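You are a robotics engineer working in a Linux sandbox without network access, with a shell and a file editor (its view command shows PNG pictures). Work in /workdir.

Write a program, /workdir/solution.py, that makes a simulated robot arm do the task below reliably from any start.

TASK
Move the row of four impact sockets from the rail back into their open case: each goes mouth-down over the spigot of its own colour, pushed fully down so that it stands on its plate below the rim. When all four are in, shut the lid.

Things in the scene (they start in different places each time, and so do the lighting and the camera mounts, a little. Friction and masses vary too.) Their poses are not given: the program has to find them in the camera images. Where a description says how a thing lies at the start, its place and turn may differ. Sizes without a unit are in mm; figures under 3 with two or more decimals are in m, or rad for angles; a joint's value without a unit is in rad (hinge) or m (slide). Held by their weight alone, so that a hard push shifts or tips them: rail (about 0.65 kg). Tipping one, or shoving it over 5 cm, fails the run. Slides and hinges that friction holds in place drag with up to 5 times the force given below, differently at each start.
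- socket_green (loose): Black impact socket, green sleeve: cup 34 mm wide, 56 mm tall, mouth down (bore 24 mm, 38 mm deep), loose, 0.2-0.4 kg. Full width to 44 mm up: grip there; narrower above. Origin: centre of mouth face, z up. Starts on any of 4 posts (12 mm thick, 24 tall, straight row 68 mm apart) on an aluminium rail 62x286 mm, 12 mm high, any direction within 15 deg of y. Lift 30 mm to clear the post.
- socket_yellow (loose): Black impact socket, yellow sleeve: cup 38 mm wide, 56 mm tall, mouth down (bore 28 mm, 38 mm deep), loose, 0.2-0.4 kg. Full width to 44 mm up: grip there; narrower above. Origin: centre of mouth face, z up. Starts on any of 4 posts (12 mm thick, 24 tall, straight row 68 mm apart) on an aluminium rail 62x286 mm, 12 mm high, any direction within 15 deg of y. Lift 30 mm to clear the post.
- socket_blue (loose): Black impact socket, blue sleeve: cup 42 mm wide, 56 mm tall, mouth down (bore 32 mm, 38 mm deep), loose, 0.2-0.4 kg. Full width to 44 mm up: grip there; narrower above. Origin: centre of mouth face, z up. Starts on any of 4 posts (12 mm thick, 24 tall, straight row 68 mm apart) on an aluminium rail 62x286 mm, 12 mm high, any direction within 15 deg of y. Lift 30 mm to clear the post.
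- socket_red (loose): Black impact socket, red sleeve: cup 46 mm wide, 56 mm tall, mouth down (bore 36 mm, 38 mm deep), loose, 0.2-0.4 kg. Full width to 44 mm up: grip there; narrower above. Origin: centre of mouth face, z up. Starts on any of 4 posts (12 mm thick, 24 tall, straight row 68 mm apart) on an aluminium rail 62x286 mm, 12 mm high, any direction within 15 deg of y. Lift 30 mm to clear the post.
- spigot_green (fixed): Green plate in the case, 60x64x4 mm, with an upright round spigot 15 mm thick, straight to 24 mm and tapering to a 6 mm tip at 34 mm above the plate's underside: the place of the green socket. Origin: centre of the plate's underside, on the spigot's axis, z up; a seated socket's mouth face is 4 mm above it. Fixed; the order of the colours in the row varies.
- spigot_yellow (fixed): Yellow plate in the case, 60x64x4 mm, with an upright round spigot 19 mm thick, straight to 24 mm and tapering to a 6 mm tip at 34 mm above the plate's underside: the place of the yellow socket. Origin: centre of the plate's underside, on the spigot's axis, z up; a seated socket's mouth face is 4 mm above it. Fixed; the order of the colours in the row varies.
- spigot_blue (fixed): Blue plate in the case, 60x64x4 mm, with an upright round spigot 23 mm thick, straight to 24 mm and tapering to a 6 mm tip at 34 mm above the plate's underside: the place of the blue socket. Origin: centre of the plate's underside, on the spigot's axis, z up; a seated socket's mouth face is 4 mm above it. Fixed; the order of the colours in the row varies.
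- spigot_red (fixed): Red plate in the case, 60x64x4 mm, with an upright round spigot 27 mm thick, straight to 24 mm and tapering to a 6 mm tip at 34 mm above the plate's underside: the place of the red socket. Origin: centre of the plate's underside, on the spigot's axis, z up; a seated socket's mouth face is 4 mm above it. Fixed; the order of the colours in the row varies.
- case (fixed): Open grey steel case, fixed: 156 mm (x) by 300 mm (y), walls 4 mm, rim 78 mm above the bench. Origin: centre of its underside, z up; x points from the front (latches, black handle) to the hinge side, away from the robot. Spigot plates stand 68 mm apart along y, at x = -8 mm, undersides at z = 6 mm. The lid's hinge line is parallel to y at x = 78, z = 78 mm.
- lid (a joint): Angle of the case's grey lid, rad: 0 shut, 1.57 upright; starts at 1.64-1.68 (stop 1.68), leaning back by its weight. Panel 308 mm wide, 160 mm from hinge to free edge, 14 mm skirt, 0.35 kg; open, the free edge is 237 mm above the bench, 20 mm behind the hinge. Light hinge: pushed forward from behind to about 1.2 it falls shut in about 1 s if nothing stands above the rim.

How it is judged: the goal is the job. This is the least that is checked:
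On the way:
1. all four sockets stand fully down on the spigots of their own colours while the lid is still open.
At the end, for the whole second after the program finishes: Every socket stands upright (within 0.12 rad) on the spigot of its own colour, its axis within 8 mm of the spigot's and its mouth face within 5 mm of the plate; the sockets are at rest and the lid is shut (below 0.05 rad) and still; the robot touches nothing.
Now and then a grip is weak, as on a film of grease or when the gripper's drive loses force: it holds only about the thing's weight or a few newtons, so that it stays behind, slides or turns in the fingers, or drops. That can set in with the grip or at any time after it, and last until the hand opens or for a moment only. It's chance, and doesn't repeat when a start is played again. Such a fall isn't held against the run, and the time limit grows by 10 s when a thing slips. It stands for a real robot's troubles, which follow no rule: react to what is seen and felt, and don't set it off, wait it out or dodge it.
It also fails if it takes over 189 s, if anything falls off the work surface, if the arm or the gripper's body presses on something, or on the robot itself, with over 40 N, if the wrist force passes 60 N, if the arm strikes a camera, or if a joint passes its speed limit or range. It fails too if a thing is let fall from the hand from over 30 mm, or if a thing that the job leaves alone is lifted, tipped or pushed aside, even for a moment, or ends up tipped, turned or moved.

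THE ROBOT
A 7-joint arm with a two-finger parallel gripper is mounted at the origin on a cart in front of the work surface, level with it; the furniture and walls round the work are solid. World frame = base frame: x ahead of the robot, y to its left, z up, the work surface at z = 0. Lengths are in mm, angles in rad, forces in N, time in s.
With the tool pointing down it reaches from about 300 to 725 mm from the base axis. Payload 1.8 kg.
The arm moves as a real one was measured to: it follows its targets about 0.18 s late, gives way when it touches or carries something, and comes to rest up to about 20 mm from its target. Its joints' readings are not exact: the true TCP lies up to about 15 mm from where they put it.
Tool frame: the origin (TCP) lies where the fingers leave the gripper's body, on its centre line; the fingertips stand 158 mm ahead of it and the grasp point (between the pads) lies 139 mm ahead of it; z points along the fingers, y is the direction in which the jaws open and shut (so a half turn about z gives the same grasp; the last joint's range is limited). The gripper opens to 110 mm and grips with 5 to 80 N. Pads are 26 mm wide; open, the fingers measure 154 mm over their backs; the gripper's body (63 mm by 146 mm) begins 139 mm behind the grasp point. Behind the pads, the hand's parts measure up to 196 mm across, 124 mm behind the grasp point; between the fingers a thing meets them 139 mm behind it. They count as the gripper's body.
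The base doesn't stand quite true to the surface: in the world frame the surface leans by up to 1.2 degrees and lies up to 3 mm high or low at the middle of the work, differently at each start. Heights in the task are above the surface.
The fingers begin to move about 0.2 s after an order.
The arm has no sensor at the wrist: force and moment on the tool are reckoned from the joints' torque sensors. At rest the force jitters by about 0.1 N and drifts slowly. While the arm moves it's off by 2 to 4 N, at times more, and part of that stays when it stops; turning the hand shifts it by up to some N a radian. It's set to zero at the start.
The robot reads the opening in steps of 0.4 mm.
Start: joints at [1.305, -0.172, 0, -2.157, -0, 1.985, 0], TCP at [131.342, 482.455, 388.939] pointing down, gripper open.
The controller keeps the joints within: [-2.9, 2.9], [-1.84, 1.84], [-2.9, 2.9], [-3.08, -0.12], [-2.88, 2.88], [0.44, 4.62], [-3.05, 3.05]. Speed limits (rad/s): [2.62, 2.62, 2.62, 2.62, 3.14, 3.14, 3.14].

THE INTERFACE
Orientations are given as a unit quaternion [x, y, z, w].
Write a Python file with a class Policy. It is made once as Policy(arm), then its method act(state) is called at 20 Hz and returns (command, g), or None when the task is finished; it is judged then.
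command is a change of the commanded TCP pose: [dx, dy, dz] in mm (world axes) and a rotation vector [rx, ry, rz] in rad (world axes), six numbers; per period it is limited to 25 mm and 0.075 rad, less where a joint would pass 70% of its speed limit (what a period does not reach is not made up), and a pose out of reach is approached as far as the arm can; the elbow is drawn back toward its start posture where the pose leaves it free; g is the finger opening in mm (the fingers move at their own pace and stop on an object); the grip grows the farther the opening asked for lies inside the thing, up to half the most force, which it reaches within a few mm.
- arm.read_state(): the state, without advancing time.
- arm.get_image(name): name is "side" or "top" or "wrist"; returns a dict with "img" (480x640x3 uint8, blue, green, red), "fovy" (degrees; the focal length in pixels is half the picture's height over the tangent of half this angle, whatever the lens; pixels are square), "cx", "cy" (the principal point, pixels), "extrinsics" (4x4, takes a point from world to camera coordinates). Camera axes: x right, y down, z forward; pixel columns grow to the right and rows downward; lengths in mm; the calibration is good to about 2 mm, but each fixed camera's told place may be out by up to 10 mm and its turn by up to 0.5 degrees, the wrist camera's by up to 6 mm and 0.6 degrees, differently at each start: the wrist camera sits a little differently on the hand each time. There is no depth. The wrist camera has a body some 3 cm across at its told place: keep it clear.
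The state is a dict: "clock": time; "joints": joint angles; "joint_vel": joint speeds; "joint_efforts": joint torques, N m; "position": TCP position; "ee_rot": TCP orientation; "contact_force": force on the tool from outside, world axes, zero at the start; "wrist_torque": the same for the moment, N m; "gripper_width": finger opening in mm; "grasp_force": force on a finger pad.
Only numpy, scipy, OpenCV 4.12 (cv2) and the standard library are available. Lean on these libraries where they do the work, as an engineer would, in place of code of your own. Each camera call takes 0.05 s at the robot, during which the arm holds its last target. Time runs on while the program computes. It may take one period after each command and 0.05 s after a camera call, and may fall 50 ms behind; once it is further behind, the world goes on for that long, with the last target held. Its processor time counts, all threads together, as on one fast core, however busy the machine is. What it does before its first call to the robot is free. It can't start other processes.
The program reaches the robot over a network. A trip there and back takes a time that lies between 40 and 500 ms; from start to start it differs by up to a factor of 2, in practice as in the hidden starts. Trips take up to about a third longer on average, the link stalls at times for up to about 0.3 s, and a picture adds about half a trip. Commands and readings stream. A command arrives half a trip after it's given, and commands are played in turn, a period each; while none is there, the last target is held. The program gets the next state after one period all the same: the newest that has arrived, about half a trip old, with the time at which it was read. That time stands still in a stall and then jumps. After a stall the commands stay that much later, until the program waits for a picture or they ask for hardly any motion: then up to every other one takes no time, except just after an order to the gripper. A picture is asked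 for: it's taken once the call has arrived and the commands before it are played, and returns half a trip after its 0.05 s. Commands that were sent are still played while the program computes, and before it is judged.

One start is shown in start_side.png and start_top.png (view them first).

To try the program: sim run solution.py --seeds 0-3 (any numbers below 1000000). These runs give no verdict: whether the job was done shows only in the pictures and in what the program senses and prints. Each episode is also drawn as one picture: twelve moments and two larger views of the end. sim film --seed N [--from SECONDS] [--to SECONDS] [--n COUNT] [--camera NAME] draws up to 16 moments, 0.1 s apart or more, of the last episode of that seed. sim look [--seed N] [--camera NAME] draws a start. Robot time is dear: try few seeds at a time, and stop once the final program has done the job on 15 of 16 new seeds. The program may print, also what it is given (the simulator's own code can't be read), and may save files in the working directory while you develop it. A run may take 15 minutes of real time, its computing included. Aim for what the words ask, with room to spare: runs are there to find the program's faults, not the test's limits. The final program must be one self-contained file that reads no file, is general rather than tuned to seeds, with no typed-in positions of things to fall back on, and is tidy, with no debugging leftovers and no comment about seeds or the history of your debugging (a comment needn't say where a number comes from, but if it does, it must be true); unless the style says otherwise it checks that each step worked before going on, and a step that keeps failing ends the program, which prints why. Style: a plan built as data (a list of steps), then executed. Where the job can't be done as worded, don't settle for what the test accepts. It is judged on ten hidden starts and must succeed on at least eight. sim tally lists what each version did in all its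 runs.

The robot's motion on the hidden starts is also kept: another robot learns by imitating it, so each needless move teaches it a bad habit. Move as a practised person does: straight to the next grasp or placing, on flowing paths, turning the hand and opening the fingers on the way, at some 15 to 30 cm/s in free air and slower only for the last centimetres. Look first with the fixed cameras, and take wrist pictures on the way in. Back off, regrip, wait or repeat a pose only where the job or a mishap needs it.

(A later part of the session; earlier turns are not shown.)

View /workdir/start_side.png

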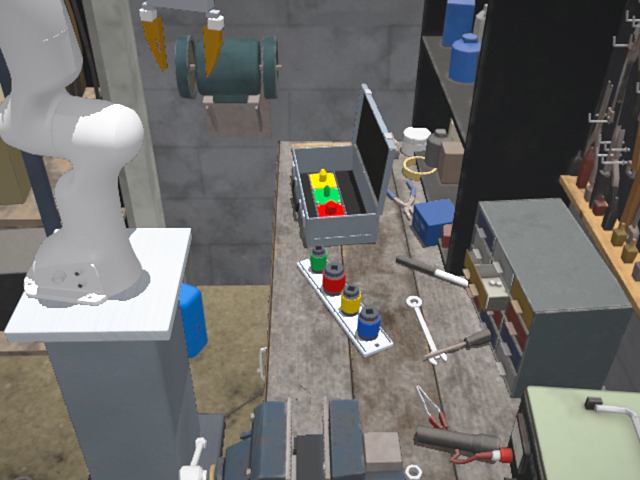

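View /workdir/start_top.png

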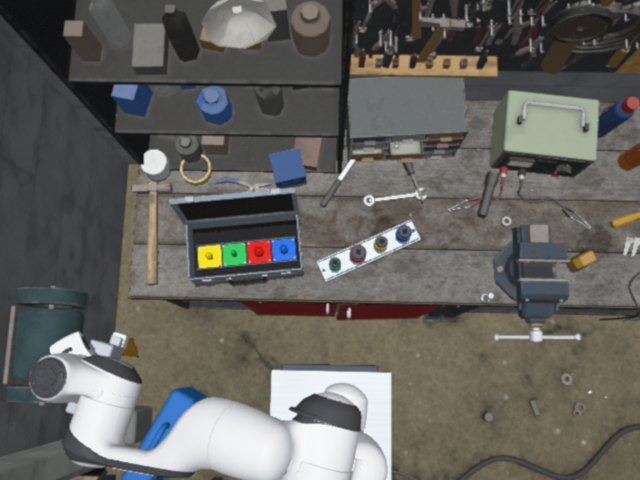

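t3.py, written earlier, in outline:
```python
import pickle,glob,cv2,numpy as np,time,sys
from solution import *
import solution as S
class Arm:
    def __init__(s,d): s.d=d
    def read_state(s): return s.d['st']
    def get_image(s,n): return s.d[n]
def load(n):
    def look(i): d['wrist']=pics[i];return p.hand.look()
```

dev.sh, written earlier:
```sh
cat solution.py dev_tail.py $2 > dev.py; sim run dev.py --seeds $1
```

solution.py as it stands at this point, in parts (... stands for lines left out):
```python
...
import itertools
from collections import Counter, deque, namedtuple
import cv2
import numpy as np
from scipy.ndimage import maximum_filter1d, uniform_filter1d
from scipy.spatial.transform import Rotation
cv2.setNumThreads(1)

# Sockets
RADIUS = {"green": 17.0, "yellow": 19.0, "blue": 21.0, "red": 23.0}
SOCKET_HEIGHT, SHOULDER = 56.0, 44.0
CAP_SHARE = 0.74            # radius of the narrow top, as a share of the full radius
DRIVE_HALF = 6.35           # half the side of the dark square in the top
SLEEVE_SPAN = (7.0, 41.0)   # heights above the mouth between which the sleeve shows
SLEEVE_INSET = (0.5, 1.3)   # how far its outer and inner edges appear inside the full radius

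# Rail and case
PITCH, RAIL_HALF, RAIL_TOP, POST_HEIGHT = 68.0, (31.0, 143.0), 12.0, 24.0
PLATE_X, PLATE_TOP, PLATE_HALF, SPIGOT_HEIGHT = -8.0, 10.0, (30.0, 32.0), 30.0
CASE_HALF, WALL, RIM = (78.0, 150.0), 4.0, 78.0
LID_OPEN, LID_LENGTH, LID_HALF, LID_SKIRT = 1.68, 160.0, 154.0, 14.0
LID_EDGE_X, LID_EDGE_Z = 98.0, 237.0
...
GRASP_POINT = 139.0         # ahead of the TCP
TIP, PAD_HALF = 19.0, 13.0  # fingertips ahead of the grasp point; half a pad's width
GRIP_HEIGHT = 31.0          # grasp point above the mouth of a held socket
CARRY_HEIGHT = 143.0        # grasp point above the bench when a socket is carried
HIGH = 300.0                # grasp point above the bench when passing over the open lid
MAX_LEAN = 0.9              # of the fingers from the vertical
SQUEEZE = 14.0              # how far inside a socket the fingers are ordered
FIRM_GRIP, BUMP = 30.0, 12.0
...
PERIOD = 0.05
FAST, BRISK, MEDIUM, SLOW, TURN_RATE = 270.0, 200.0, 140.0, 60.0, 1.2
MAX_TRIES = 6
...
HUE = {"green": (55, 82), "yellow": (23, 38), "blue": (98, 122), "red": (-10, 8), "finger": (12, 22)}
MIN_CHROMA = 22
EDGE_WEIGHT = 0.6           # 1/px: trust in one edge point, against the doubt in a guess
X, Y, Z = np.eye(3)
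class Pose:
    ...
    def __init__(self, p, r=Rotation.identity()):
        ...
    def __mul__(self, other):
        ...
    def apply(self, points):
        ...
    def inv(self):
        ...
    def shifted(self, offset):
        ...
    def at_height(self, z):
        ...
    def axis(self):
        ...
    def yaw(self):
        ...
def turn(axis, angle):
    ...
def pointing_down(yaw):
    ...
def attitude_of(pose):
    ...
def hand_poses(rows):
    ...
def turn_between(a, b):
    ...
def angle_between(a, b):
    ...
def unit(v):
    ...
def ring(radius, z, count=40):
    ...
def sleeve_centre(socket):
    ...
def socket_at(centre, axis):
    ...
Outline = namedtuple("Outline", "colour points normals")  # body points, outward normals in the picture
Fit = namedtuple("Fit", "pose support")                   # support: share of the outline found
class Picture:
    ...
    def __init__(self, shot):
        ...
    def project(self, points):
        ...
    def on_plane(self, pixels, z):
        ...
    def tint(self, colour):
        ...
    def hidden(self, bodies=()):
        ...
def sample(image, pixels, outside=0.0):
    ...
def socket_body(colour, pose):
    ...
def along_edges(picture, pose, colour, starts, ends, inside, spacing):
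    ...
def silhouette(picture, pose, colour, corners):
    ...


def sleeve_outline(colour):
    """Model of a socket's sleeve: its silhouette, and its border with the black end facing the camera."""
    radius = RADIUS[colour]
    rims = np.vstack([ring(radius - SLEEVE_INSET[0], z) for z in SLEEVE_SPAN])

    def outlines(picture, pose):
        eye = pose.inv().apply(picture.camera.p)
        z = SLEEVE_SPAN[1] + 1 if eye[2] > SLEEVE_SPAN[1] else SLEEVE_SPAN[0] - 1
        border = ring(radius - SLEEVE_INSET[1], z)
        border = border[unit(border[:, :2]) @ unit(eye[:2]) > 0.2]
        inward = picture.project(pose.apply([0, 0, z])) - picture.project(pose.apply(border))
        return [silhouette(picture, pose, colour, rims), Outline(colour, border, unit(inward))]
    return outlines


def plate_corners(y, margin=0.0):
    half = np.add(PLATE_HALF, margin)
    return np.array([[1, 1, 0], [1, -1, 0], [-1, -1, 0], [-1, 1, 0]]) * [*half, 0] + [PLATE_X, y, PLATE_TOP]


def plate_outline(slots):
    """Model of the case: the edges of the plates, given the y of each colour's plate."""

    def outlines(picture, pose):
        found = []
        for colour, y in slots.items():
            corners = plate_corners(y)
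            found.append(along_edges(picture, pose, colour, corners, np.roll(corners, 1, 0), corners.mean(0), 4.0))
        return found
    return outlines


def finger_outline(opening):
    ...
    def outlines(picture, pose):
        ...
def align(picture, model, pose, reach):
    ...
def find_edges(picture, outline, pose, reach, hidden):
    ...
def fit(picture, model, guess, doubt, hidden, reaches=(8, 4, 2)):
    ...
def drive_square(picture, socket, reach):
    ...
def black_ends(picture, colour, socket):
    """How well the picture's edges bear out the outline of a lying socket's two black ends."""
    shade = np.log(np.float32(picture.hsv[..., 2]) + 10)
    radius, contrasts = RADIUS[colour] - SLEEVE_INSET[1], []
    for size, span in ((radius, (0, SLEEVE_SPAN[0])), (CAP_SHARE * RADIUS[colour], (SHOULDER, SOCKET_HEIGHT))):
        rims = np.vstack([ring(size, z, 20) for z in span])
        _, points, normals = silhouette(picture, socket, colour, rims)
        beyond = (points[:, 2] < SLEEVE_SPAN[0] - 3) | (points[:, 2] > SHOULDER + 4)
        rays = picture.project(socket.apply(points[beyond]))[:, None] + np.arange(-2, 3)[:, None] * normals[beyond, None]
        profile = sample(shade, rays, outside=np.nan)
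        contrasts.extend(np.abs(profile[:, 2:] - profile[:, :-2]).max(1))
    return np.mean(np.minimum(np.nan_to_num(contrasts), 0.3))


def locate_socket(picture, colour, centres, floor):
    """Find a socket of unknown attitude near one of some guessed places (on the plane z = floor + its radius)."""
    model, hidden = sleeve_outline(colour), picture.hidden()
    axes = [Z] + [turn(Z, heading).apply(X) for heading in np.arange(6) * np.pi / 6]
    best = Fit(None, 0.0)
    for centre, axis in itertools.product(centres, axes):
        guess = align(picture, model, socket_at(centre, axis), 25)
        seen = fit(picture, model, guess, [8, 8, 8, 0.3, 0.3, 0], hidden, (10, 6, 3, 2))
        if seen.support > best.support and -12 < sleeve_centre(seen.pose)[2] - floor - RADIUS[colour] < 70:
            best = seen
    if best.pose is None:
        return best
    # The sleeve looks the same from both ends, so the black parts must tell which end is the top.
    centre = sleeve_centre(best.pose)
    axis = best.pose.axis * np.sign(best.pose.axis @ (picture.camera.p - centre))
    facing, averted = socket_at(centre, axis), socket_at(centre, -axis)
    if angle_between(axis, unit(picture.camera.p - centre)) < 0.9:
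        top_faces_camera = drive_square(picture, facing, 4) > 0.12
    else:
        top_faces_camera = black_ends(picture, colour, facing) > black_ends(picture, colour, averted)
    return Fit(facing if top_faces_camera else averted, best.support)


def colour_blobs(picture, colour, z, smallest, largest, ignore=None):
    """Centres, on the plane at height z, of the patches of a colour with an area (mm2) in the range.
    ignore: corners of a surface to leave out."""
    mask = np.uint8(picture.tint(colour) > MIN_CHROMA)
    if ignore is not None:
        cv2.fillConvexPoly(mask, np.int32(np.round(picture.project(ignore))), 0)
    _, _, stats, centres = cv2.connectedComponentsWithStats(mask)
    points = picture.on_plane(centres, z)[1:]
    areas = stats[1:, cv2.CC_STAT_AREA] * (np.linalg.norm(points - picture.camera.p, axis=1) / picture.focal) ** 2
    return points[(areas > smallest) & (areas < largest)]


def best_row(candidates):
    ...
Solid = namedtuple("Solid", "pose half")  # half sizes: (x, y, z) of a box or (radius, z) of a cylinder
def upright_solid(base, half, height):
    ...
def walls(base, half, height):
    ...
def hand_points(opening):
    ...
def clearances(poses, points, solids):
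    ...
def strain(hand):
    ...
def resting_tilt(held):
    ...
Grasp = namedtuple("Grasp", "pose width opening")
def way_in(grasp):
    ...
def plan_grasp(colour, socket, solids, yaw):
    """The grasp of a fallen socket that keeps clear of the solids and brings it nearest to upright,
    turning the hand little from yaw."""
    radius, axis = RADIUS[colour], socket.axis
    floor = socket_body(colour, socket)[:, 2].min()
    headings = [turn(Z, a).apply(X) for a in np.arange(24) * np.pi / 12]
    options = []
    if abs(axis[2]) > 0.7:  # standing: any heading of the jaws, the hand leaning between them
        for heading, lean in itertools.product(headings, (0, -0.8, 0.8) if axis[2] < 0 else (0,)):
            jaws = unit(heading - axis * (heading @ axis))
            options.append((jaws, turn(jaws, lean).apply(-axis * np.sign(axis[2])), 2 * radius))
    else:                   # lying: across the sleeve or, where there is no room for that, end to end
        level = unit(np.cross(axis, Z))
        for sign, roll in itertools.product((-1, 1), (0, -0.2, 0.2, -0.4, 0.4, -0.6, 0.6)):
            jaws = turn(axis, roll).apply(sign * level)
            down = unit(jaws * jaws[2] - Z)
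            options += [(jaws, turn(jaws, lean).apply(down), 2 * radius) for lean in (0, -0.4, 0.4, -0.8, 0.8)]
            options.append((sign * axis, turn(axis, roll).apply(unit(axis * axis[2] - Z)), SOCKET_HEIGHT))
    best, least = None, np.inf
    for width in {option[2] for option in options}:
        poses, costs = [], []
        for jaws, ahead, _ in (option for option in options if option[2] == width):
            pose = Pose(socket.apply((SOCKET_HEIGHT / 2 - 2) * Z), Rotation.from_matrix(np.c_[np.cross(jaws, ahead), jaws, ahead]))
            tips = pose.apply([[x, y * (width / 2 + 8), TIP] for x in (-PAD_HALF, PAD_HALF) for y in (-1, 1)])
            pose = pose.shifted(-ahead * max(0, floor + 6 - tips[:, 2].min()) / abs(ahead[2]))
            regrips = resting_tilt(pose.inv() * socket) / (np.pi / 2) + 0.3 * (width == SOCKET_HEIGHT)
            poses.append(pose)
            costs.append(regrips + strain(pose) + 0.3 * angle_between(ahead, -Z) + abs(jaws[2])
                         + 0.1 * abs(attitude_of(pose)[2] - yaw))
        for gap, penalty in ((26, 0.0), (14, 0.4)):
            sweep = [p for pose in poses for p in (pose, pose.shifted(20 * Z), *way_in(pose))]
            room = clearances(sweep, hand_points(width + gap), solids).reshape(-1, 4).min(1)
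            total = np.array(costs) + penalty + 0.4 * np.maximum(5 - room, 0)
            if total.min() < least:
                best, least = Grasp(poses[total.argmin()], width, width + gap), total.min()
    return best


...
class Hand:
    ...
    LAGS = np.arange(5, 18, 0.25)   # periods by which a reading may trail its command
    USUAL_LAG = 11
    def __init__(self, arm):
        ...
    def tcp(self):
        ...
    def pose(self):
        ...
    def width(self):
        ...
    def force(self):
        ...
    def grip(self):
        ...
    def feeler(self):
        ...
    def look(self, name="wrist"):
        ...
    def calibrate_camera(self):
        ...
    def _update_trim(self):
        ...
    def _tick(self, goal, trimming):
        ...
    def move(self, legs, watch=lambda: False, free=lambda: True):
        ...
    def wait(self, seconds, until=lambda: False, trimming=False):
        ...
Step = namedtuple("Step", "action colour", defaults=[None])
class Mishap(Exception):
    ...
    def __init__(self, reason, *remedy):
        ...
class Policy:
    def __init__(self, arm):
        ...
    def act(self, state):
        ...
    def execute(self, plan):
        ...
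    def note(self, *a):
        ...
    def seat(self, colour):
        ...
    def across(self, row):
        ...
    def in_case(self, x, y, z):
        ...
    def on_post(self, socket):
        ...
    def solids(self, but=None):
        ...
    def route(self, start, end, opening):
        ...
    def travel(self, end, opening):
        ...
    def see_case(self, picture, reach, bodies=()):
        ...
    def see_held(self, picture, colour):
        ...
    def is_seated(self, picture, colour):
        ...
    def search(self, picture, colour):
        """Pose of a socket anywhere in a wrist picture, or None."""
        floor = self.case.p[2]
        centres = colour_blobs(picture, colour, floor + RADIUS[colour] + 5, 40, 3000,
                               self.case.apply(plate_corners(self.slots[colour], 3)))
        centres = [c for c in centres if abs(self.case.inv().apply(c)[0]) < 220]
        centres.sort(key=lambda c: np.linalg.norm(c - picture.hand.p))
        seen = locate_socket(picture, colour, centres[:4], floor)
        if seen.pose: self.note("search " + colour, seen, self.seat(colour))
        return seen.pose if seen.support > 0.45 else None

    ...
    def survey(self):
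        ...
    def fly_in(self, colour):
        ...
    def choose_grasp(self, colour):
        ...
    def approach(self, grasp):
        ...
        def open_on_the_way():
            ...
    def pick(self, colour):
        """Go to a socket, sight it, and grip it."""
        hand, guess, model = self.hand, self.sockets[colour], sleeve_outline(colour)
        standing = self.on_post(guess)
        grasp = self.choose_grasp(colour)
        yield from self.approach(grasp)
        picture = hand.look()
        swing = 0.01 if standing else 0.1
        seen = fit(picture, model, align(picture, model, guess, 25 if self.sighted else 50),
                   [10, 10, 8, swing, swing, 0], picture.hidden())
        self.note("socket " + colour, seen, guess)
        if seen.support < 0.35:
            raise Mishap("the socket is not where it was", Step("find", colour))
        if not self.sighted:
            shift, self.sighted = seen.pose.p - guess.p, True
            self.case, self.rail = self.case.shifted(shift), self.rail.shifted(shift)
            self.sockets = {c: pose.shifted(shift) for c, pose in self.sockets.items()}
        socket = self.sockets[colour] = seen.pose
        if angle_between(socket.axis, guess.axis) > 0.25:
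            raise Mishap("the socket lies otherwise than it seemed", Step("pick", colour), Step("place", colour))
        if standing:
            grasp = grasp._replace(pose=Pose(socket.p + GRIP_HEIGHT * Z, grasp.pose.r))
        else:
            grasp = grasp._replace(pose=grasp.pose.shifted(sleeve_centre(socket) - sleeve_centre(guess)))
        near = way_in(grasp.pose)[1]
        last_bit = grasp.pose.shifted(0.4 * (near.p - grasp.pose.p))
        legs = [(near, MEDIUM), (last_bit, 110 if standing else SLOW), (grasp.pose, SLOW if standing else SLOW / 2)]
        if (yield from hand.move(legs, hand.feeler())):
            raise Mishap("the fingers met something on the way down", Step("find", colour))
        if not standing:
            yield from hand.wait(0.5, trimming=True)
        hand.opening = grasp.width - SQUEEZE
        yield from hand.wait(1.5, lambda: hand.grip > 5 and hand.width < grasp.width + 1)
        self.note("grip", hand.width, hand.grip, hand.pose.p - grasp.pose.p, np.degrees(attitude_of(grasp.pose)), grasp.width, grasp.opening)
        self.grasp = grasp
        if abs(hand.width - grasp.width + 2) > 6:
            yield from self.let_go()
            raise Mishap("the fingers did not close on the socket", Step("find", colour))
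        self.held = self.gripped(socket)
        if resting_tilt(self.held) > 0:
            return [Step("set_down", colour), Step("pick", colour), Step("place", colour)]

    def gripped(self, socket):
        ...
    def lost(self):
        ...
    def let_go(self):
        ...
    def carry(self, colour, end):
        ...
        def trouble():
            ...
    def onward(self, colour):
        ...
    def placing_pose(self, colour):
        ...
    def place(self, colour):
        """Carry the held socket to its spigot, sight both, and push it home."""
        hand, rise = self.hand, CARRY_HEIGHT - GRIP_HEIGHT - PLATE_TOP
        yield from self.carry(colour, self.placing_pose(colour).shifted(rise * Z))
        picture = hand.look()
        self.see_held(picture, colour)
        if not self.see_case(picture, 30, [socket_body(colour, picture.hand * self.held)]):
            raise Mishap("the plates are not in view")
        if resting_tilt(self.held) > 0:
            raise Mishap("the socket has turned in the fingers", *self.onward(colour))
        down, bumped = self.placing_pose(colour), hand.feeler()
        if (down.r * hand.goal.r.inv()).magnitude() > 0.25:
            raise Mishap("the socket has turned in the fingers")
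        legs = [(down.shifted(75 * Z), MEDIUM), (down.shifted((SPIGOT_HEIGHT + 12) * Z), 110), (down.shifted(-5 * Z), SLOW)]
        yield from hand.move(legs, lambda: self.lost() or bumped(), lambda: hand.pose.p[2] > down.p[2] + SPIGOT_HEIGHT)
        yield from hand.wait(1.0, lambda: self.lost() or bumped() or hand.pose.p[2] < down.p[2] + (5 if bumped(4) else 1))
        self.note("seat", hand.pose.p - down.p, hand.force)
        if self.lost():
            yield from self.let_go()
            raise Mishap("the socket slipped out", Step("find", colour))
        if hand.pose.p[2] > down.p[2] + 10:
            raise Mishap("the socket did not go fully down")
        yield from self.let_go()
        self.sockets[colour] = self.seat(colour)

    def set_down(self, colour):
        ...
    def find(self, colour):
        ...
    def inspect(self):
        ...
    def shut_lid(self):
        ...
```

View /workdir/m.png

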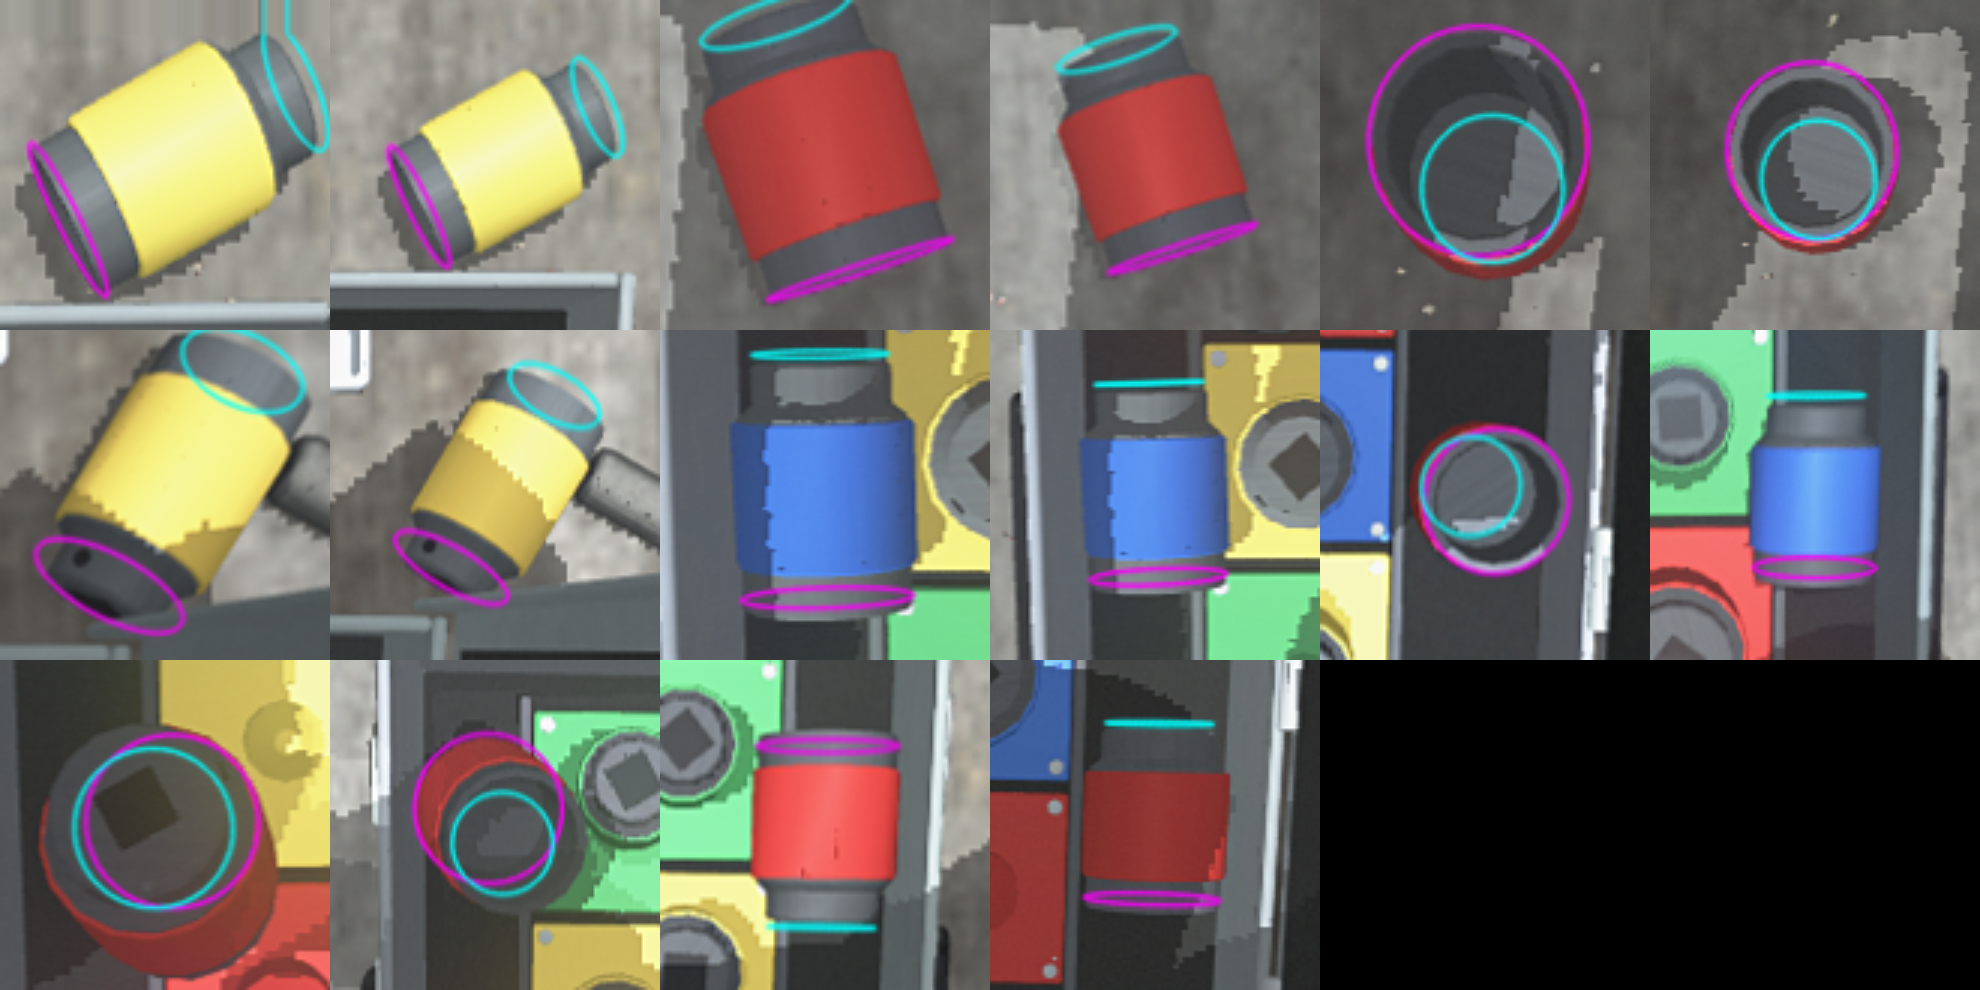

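```bash
cd /workdir; cat > t4.py <<'E'
from t3 import *
data=[]
for n,ix,c,flip in [('9270',(-4,-3),'yellow',1),('8111',(-4,-3),'red',1),('1053',(-4,-3),'yellow',-1),('9947',(-4,-3),'blue',1),('5284',(-2,),'blue',1),('9902',(-2,),'red',1),('9547',(-2,),'red',1)]:
    p,look,pics=load(n);p.see_case(look(ix[-1]),45)
    for i in ix:
        pic=look(i);s=p.search(pic,c);data.append((pic,c,sleeve_centre(s),s.axis*flip,p.case.inv()))
for L in (32,33,34,35):
  for ins in (0,.25,.5):
    S.SLEEVE_SPAN=(25-L/2,25+L/2);S.SLEEVE_INSET=(ins,ins+.8)
    r=[fit(pic,sleeve_outline(c),socket_at(ce,a),[8,8,8,.3,.3,0],pic.hidden()) for pic,c,ce,a,_ in data]
    print(L,ins,np.mean([x.support for x in r]).round(3),np.array([d[4].apply(sleeve_centre(x.pose))[2]-RADIUS[d[1]] for x,d in zip(r,data)]).round(1))
S.SLEEVE_INSET=(.25,1.)
for mid in (24,25,26,27,28):
  for cap in (.72,.76,.8):
    S.SLEEVE_SPAN=(mid-16.5,mid+16.5);S.CAP_SHARE=cap
    r=[fit(pic,sleeve_outline(c),socket_at(ce,a),[8,8,8,.3,.3,0],pic.hidden()).pose for pic,c,ce,a,_ in data]
    e=np.array([(black_ends(d[0],d[1],s),black_ends(d[0],d[1],socket_at(sleeve_centre(s),-s.axis))) for s,d in zip(r,data)])
    print(mid,cap,e[:,0].mean().round(3),e[:,0]/e[:,1])
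E
python3 t4.py
```

```text
32 0 0.72 [ 3.2  5.5 -0.7  0.9  0.5  0.9  3.2  2.5 -1.1 -1.6  4.9]
32 0.25 0.727 [6.6 7.9 2.3 3.8 3.3 4.  5.9 4.9 1.4 0.5 7.3]
32 0.5 0.732 [10.  11.5  5.4  6.7  6.4  7.   8.6  6.7  3.8  2.7  9. ]
33 0 0.733 [ 0.7  2.2 -1.6 -1.1 -0.8 -0.1  3.3  1.4 -2.1 -3.2  3.5]
33 0.25 0.707 [ 7.1  3.7  1.4  2.4  2.9  3.8  4.9  3.7  0.2 -0.9  5.5]
33 0.5 0.695 [7.2 5.5 4.4 5.7 6.5 7.5 5.8 5.6 2.6 1.2 6.9]
34 0 0.661 [ 1.1  1.  -1.   0.4  0.5  1.4 -1.3  0.7 -2.8 -4.9 -0.5]
34 0.25 0.632 [ 5.7  5.1  1.9  3.3  4.   4.7  1.8  2.9 -0.8 -3.2 -0. ]
34 0.5 0.613 [ 8.7  9.1  4.8  6.2  7.4  8.   3.2  4.   0.8 -0.1 -0.2]
35 0 0.576 [ 2.2  2.8 -0.9  0.6  1.2  2.3  1.3  0.  -4.  -8.1  0.5]
35 0.25 0.567 [ 5.5  5.9  2.2  3.4  4.9  5.   3.6  1.9 -1.8 -5.8  2.6]
35 0.5 0.558 [ 8.5  9.2  5.3  6.3  8.1  8.   4.8  2.2  0.  -0.9  4.1]
24 0.72 0.124 [1.33 1.16 1.98 2.19 1.1  0.89 1.56 1.08 2.38 2.14 1.57]
24 0.76 0.122 [1.56 1.2  2.17 1.98 1.13 0.82 2.17 1.22 2.42 2.27 1.95]
24 0.8 0.115 [1.39 1.09 2.1  1.92 0.98 0.89 1.88 1.2  2.8  1.85 1.71]
25 0.72 0.204 [1.65 1.83 2.88 3.38 1.13 1.17 3.05 3.11 3.16 3.78 4.22]
25 0.76 0.2 [1.95 1.92 2.6  3.06 1.11 1.15 3.79 3.41 3.37 4.51 5.11]
25 0.8 0.19 [1.88 1.65 2.49 2.54 1.07 1.22 3.55 3.2  3.95 3.71 4.96]
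26 0.72 0.234 [1.79 2.08 3.17 3.73 1.3  1.4  3.62 3.2  2.74 3.56 2.97]
26 0.76 0.233 [1.67 1.93 3.53 3.7  1.26 1.34 4.04 3.6  2.77 3.8  3.15]
26 0.8 0.228 [1.58 2.22 3.32 3.83 1.22 1.31 3.64 3.63 3.16 3.44 3.32]
27 0.72 0.236 [1.23 1.85 2.33 2.61 1.61 1.39 1.84 2.14 1.93 2.38 1.73]
27 0.76 0.238 [1.08 1.92 2.58 2.7  1.42 1.39 1.91 2.36 1.97 2.52 1.79]
27 0.8 0.233 [0.89 1.92 2.54 2.65 1.29 1.41 1.91 2.32 2.01 2.46 1.92]
28 0.72 0.203 [1.68 1.35 0.62 0.91 1.9  1.39 1.19 1.42 1.35 1.47 1.21]
28 0.76 0.209 [1.57 1.28 0.82 1.21 1.64 1.3  1.16 1.39 1.39 1.46 1.23]
28 0.8 0.208 [1.4  1.47 0.94 1.22 1.32 1.23 1.11 1.32 1.37 1.41 1.25]
```

```bash
cd /workdir; python3 - <<'E'
s=open('solution.py').read()
def rep(a,b):
    global s
    assert s.count(a)==1,(a,s.count(a)); s=s.replace(a,b)
rep("SLEEVE_SPAN = (7.0, 41.0)   # heights above the mouth between which the sleeve shows\nSLEEVE_INSET = (0.5, 1.3)   # how far its outer and inner edges appear inside the full radius",
"SLEEVE_SPAN = (10.0, 42.0)  # heights above the mouth between which the sleeve shows\nSLEEVE_INSET = 0.5          # how far its edge appears inside the full radius when seen end on\nBODY_INSET = 1.2            # how far the black body lies inside the full radius")
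rep('''    rims = np.vstack([ring(radius - SLEEVE_INSET[0], z) for z in SLEEVE_SPAN])

    def outlines(picture, pose):
        eye = pose.inv().apply(picture.camera.p)
''','''
    def outlines(picture, pose):
        eye = pose.inv().apply(picture.camera.p)
        rims = np.vstack([ring(radius - SLEEVE_INSET * unit(eye)[2] ** 2, z) for z in SLEEVE_SPAN])
''')
s=s.replace("SLEEVE_INSET[1]","BODY_INSET")
rep("SLEEVE_SPAN[1] + 1 if eye[2] > SLEEVE_SPAN[1] else SLEEVE_SPAN[0] - 1","SLEEVE_SPAN[1] + 1 if eye[2] > SLEEVE_SPAN[1] else SLEEVE_SPAN[0]")
rep("    axes = [Z] + [turn(Z, heading).apply(X) for heading in np.arange(6) * np.pi / 6]\n",
"    axes = [Z, *unit(ring(1, 1.5, 6)), *ring(1, 0, 12)[:6]]\n")
a=s.index("    if best.pose is None:\n        return best\n");b=s.index("def colour_blobs")
s=s[:a]+"    return best\n\n\n"+s[b:]
rep("def locate_socket(",'''def right_way_round(picture, colour, socket):
    """A sleeve looks the same from both ends, so let the black parts tell which end is the top."""
    centre = sleeve_centre(socket)
    to_camera = unit(picture.camera.p - centre)
    axis = socket.axis * np.sign(socket.axis @ to_camera)
    facing, averted = socket_at(centre, axis), socket_at(centre, -axis)
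    if angle_between(axis, to_camera) < 0.9:
        return facing if drive_square(picture, facing, 5) > 0.1 else averted
    return max(facing, averted, key=lambda pose: black_ends(picture, colour, pose))


def locate_socket(''')
rep('"""Find a socket of unknown attitude near one of some guessed places (on the plane z = floor + its radius)."""','"""Fit a sleeve of unknown attitude near one of some guessed centres, not far above the floor."""')
rep("return seen.pose if seen.support > 0.45 else None","return right_way_round(picture, colour, seen.pose) if seen.support > 0.45 else None")
rep("socket = self.sockets[colour] = seen.pose\n","socket = self.sockets[colour] = seen.pose if standing else right_way_round(picture, colour, seen.pose)\n")
rep('''        if resting_tilt(self.held) > 0:
            return [Step("set_down", colour), Step("pick", colour), Step("place", colour)]
''','''        return self.onward(colour) if resting_tilt(self.held) > 0 else None
''')
open('solution.py','w').write(s)
E
python3 t3.py | grep -v "^   "; sh dev.sh 30-31
```

```text
9270 -4 yellow 0.17 s (array([ -54.45, -184.55,   19.9 ]), array([-0.92, -0.38,  0.12]), 'sq 0.03', 'ends 0.153 0.120')
9270 -3 yellow 0.16 s (array([ -52.73, -185.67,   20.85]), array([-0.93, -0.36,  0.11]), 'sq 0.07', 'ends 0.180 0.150')
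4406 -4 yellow 0.16 s None
4406 -3 yellow 0.12 s None
8111 -4 red 0.13 s (array([-61.52, 210.92,  22.66]), array([-0.25,  0.97,  0.05]), 'sq 0.01', 'ends 0.136 0.061')
8111 -3 red 0.12 s (array([-60.6 , 208.73,  24.24]), array([-0.25,  0.97,  0.05]), 'sq 0.02', 'ends 0.168 0.069')
8704 -4 red 0.40 s (array([-29.23, 274.38,  30.57]), array([ 0.03, -0.04, -1.  ]), 'sq 0.02', 'ends 0.174 0.219')
8704 -3 red 0.46 s (array([-28.55, 272.47,  30.67]), array([ 0.05, -0.04, -1.  ]), 'sq 0.01', 'ends 0.255 0.265')
1053 -4 yellow 0.13 s (array([101.67, 189.43,  20.37]), array([-0.59, -0.81,  0.  ]), 'sq 0.32', 'ends 0.220 0.115')
1053 -3 yellow 0.20 s (array([103.04, 186.78,  18.7 ]), array([-0.38, -0.71, -0.6 ]), 'sq 0.15', 'ends 0.250 0.175')
9947 -4 blue 0.11 s (array([-50.42,  25.53,  24.12]), array([-0.02,  1.  , -0.04]), 'sq 0.02', 'ends 0.286 0.064')
9947 -3 blue 0.11 s (array([-51.39,  22.97,  24.39]), array([-0.02,  1.  , -0.03]), 'sq 0.02', 'ends 0.276 0.068')
1060 -4 blue 0.07 s None
1060 -3 blue 0.15 s (array([ -75.16, -209.02,   22.68]), array([ 0.47, -0.88,  0.11]), 'sq 0.00', 'ends 0.177 0.049')
0495 3 red 0.18 s None
0495 -2 red 0.14 s (array([49.96, 21.25, 35.22]), array([-0.02, -0.  , -1.  ]), 'sq 0.02', 'ends 0.257 0.300')
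5284 5 blue 0.10 s None
5284 -2 blue 0.28 s (array([-50.99,  -8.92,  21.64]), array([-0.14, -0.99, -0.02]), 'sq 0.00', 'ends 0.267 0.106')
9490 5 red 0.47 s (array([-37.02,  19.62,  29.28]), array([-0.06,  0.09,  0.99]), 'sq 0.23', 'ends 0.153 0.126')
9490 -2 red 0.21 s (array([-47.78,  97.  ,  33.13]), array([-0.28,  0.28, -0.92]), 'sq 0.04', 'ends 0.259 0.205')
9902 5 red 0.26 s None
9902 -2 red 0.24 s (array([-51.8 , -81.51,  22.72]), array([0.06, 1.  , 0.05]), 'sq -0.01', 'ends 0.285 0.081')
9547 3 red 0.24 s None
9547 -2 red 0.12 s (array([48.25, 57.13, 29.24]), array([0.11, 0.99, 0.03]), 'sq 0.00', 'ends 0.274 0.077')
seed 30: ran (49.08 s)
  peaks (forces smoothed over 0.04 s; joint_speed as a share of its limit): {'wrist_N': 5.39, 'joint_speed': 0.24}
  printed:
      3.7 #2 socket green [ 487.7 -114.9   13. ] d [16.7 -4.9  1. ] tilt [-0.   0.2] sup 0.64
      6.1 #2 grip 31.4 39.9 [ 1.3 -0.5  1.7] [   0.     0.  -105.8] 34.0 64.0
      8.2 #3 held [452.9 173.6 115.1] d [-0.4  2.8  0.3] tilt [-1.3  1.9] sup 0.30
      8.2 #3 case [475.4 148.9   0.3] d [ 5.6  3.6 -0.7] tilt [-0.   0.2] sup 0.54
     10.7 #3 seat [-1.4 -0.1  0.4] [ 0.4 -2.3 -1.8]
     13.2 #4 socket blue [ 465.5 -180.7   16.1] d [-3.7 -0.4  3.1] tilt [-0.1  0.1] sup 0.73
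     15.4 #4 grip 39.3 42.3 [-1.  -0.3  3.5] [   0.     0.  -105.8] 42.0 72.0
    17.6 s, place blue: the grip was weak, gripped again
     19.6 #5 held [462.  110.8 107.9] d [-0.4  2.  -1. ] tilt [-1.1  2.3] sup 0.23
     19.6 #5 case [475.1 148.1  -2. ] d [-0.3 -0.8 -2.4] tilt [-0.   0.4] sup 0.44
     22.1 #5 seat [-1.5  0.6  2.8] [ 0.9 -1.   2.7]
     24.6 #6 socket yellow [ 444.2 -246.    16.3] d [-6.5 -0.2  3.3] tilt [-0.2  0.2] sup 0.71
     26.9 #6 grip 34.8 30.2 [-0.1  0.1  3.4] [   0.     0.  -105.8] 38.0 68.0
     28.9 #7 held [467.9  41.8 107.9] d [-0.7  2.3 -0.3] tilt [-0.5  2.8] sup 0.22
     28.9 #7 case [474.3 147.6  -3.6] d [-0.7 -0.4 -1.6] tilt [-0.   0.4] sup 0.24
     31.4 #7 seat [-4.6  0.5  4. ] [ 2.  -1.2  3.6]
     33.8 #8 socket red [ 422.6 -311.2   16.8] d [-9.6  0.   3.8] tilt [-0.1  0.2] sup 0.69
     36.1 #8 grip 42.7 30.6 [0.3 0.7 3.2] [   0.     0.  -105.8] 46.0 76.0
     39.1 #9 held [456.9 254.1 107.2] d [ 0.1  2.6 -0.5] tilt [-2.1  0.5] sup 0.30
     39.1 #9 case [476.  149.7  -1. ] d [1.6 2.  2.6] tilt [-0.   0.5] sup 0.58
     41.7 #9 seat [-0.7 -0.4  1.2] [ 0.1 -0.4  2.4]
     43.5 #10 case [478.  143.5  -0.4] d [ 2.1 -6.1  0.6] tilt [-0.1  0.5] sup 0.77
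     43.5 #10 seated green 54.6
     43.5 #10 seated yellow 40.0
     43.5 #10 seated blue 47.6
     43.5 #10 seated red 55.8
    Done after 47.1 s: all sockets seated, lid shut.
    /workdir/d/r_6376135232.pkl
seed 31: ran (48.55 s)
  peaks (forces smoothed over 0.04 s; joint_speed as a share of its limit): {'wrist_N': 4.76, 'joint_speed': 0.26}
  printed:
      3.0 #2 socket green [475.7  69.7  13.2] d [ -6.4 -14.    1.2] tilt [-0.2 -0.1] sup 0.81
      5.2 #2 grip 31.4 39.9 [1.6 0.4 1.6] [-0.  -0.  80.1] 34.0 64.0
      6.7 #3 held [461.9 -64.1 107.7] d [0.5 1.  0.1] tilt [-0.8  0.4] sup 0.26
      6.7 #3 case [ 461.4 -171.3    2.2] d [-0.3  0.6  1. ] tilt [-0.  0.] sup 0.29
      9.2 #3 seat [-3.9  0.3 -1. ] [-0.8 -0.6 -2.2]
     11.1 #4 socket red [487.3 137.4  16.6] d [-0.1  0.7  3.4] tilt [-0.1 -0.1] sup 0.81
     13.4 #4 grip 42.0 39.9 [1.  1.2 3.6] [-0.  -0.  80.1] 46.0 76.0
     16.0 #5 held [ 445.6 -265.2  117. ] d [ 1.3  1.4 -0.8] tilt [-3.2  0.9] sup 0.26
     16.0 #5 case [ 458.5 -173.8   -0.5] d [-2.9 -2.5 -2.8] tilt [-0.   0.1] sup 0.62
     18.4 #5 seat [-0.7  1.   1.3] [-3.   1.1  3.1]
     21.9 #6 socket blue [499.8 204.2  16.2] d [0.7 0.5 2.9] tilt [-0.3 -0.1] sup 0.86
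     24.1 #6 grip 37.8 40.0 [ 0.8 -0.   4.8] [-0.  -0.  80.1] 42.0 72.0
    26.1 s, place blue: the grip was weak, gripped again
     28.7 #7 held [ 439.3 -194.1  114.1] d [ 0.2 -0.3 -1. ] tilt [-1.7 -0.5] sup 0.23
     28.7 #7 case [ 459.6 -173.    -0.4] d [1.1 0.8 0.2] tilt [-0.1  0.2] sup 0.63
     31.1 #7 seat [-2.3  1.4  0.3] [-1.6  1.5 -1.8]
     34.6 #8 socket yellow [511.6 271.7  17.1] d [0.8 1.  3.9] tilt [-0.2 -0.1] sup 0.76
     36.9 #8 grip 34.0 40.6 [ 1.1 -0.8  4.3] [-0.  -0.  80.1] 38.0 68.0
     39.4 #9 held [ 438.3 -121.9  113.7] d [1.5 3.7 0.8] tilt [-2.7 -3.7] sup 0.32
     39.4 #9 case [ 460.5 -172.3    0.6] d [0.9 0.7 1. ] tilt [-0.1  0.2] sup 0.49
     41.7 #9 seat [-1.3 -0.6  1.6] [-1.2  0.3  4.1]
     43.4 #10 case [ 460.1 -177.4    0. ] d [-0.4 -5.1 -0.6] tilt [-0.1  0.3] sup 0.79
     43.4 #10 seated green 32.5
     43.4 #10 seated yellow 33.9
     43.4 #10 seated blue 33.7
     43.4 #10 seated red 38.0
    Done after 46.8 s: all sockets seated, lid shut.
    /workdir/d/r_6378361719.pkl
seed 30 drawn, picture: /workdir/pics/film_32_30.png
seed 31 drawn, picture: /workdir/pics/film_32_31.png
2 run
```

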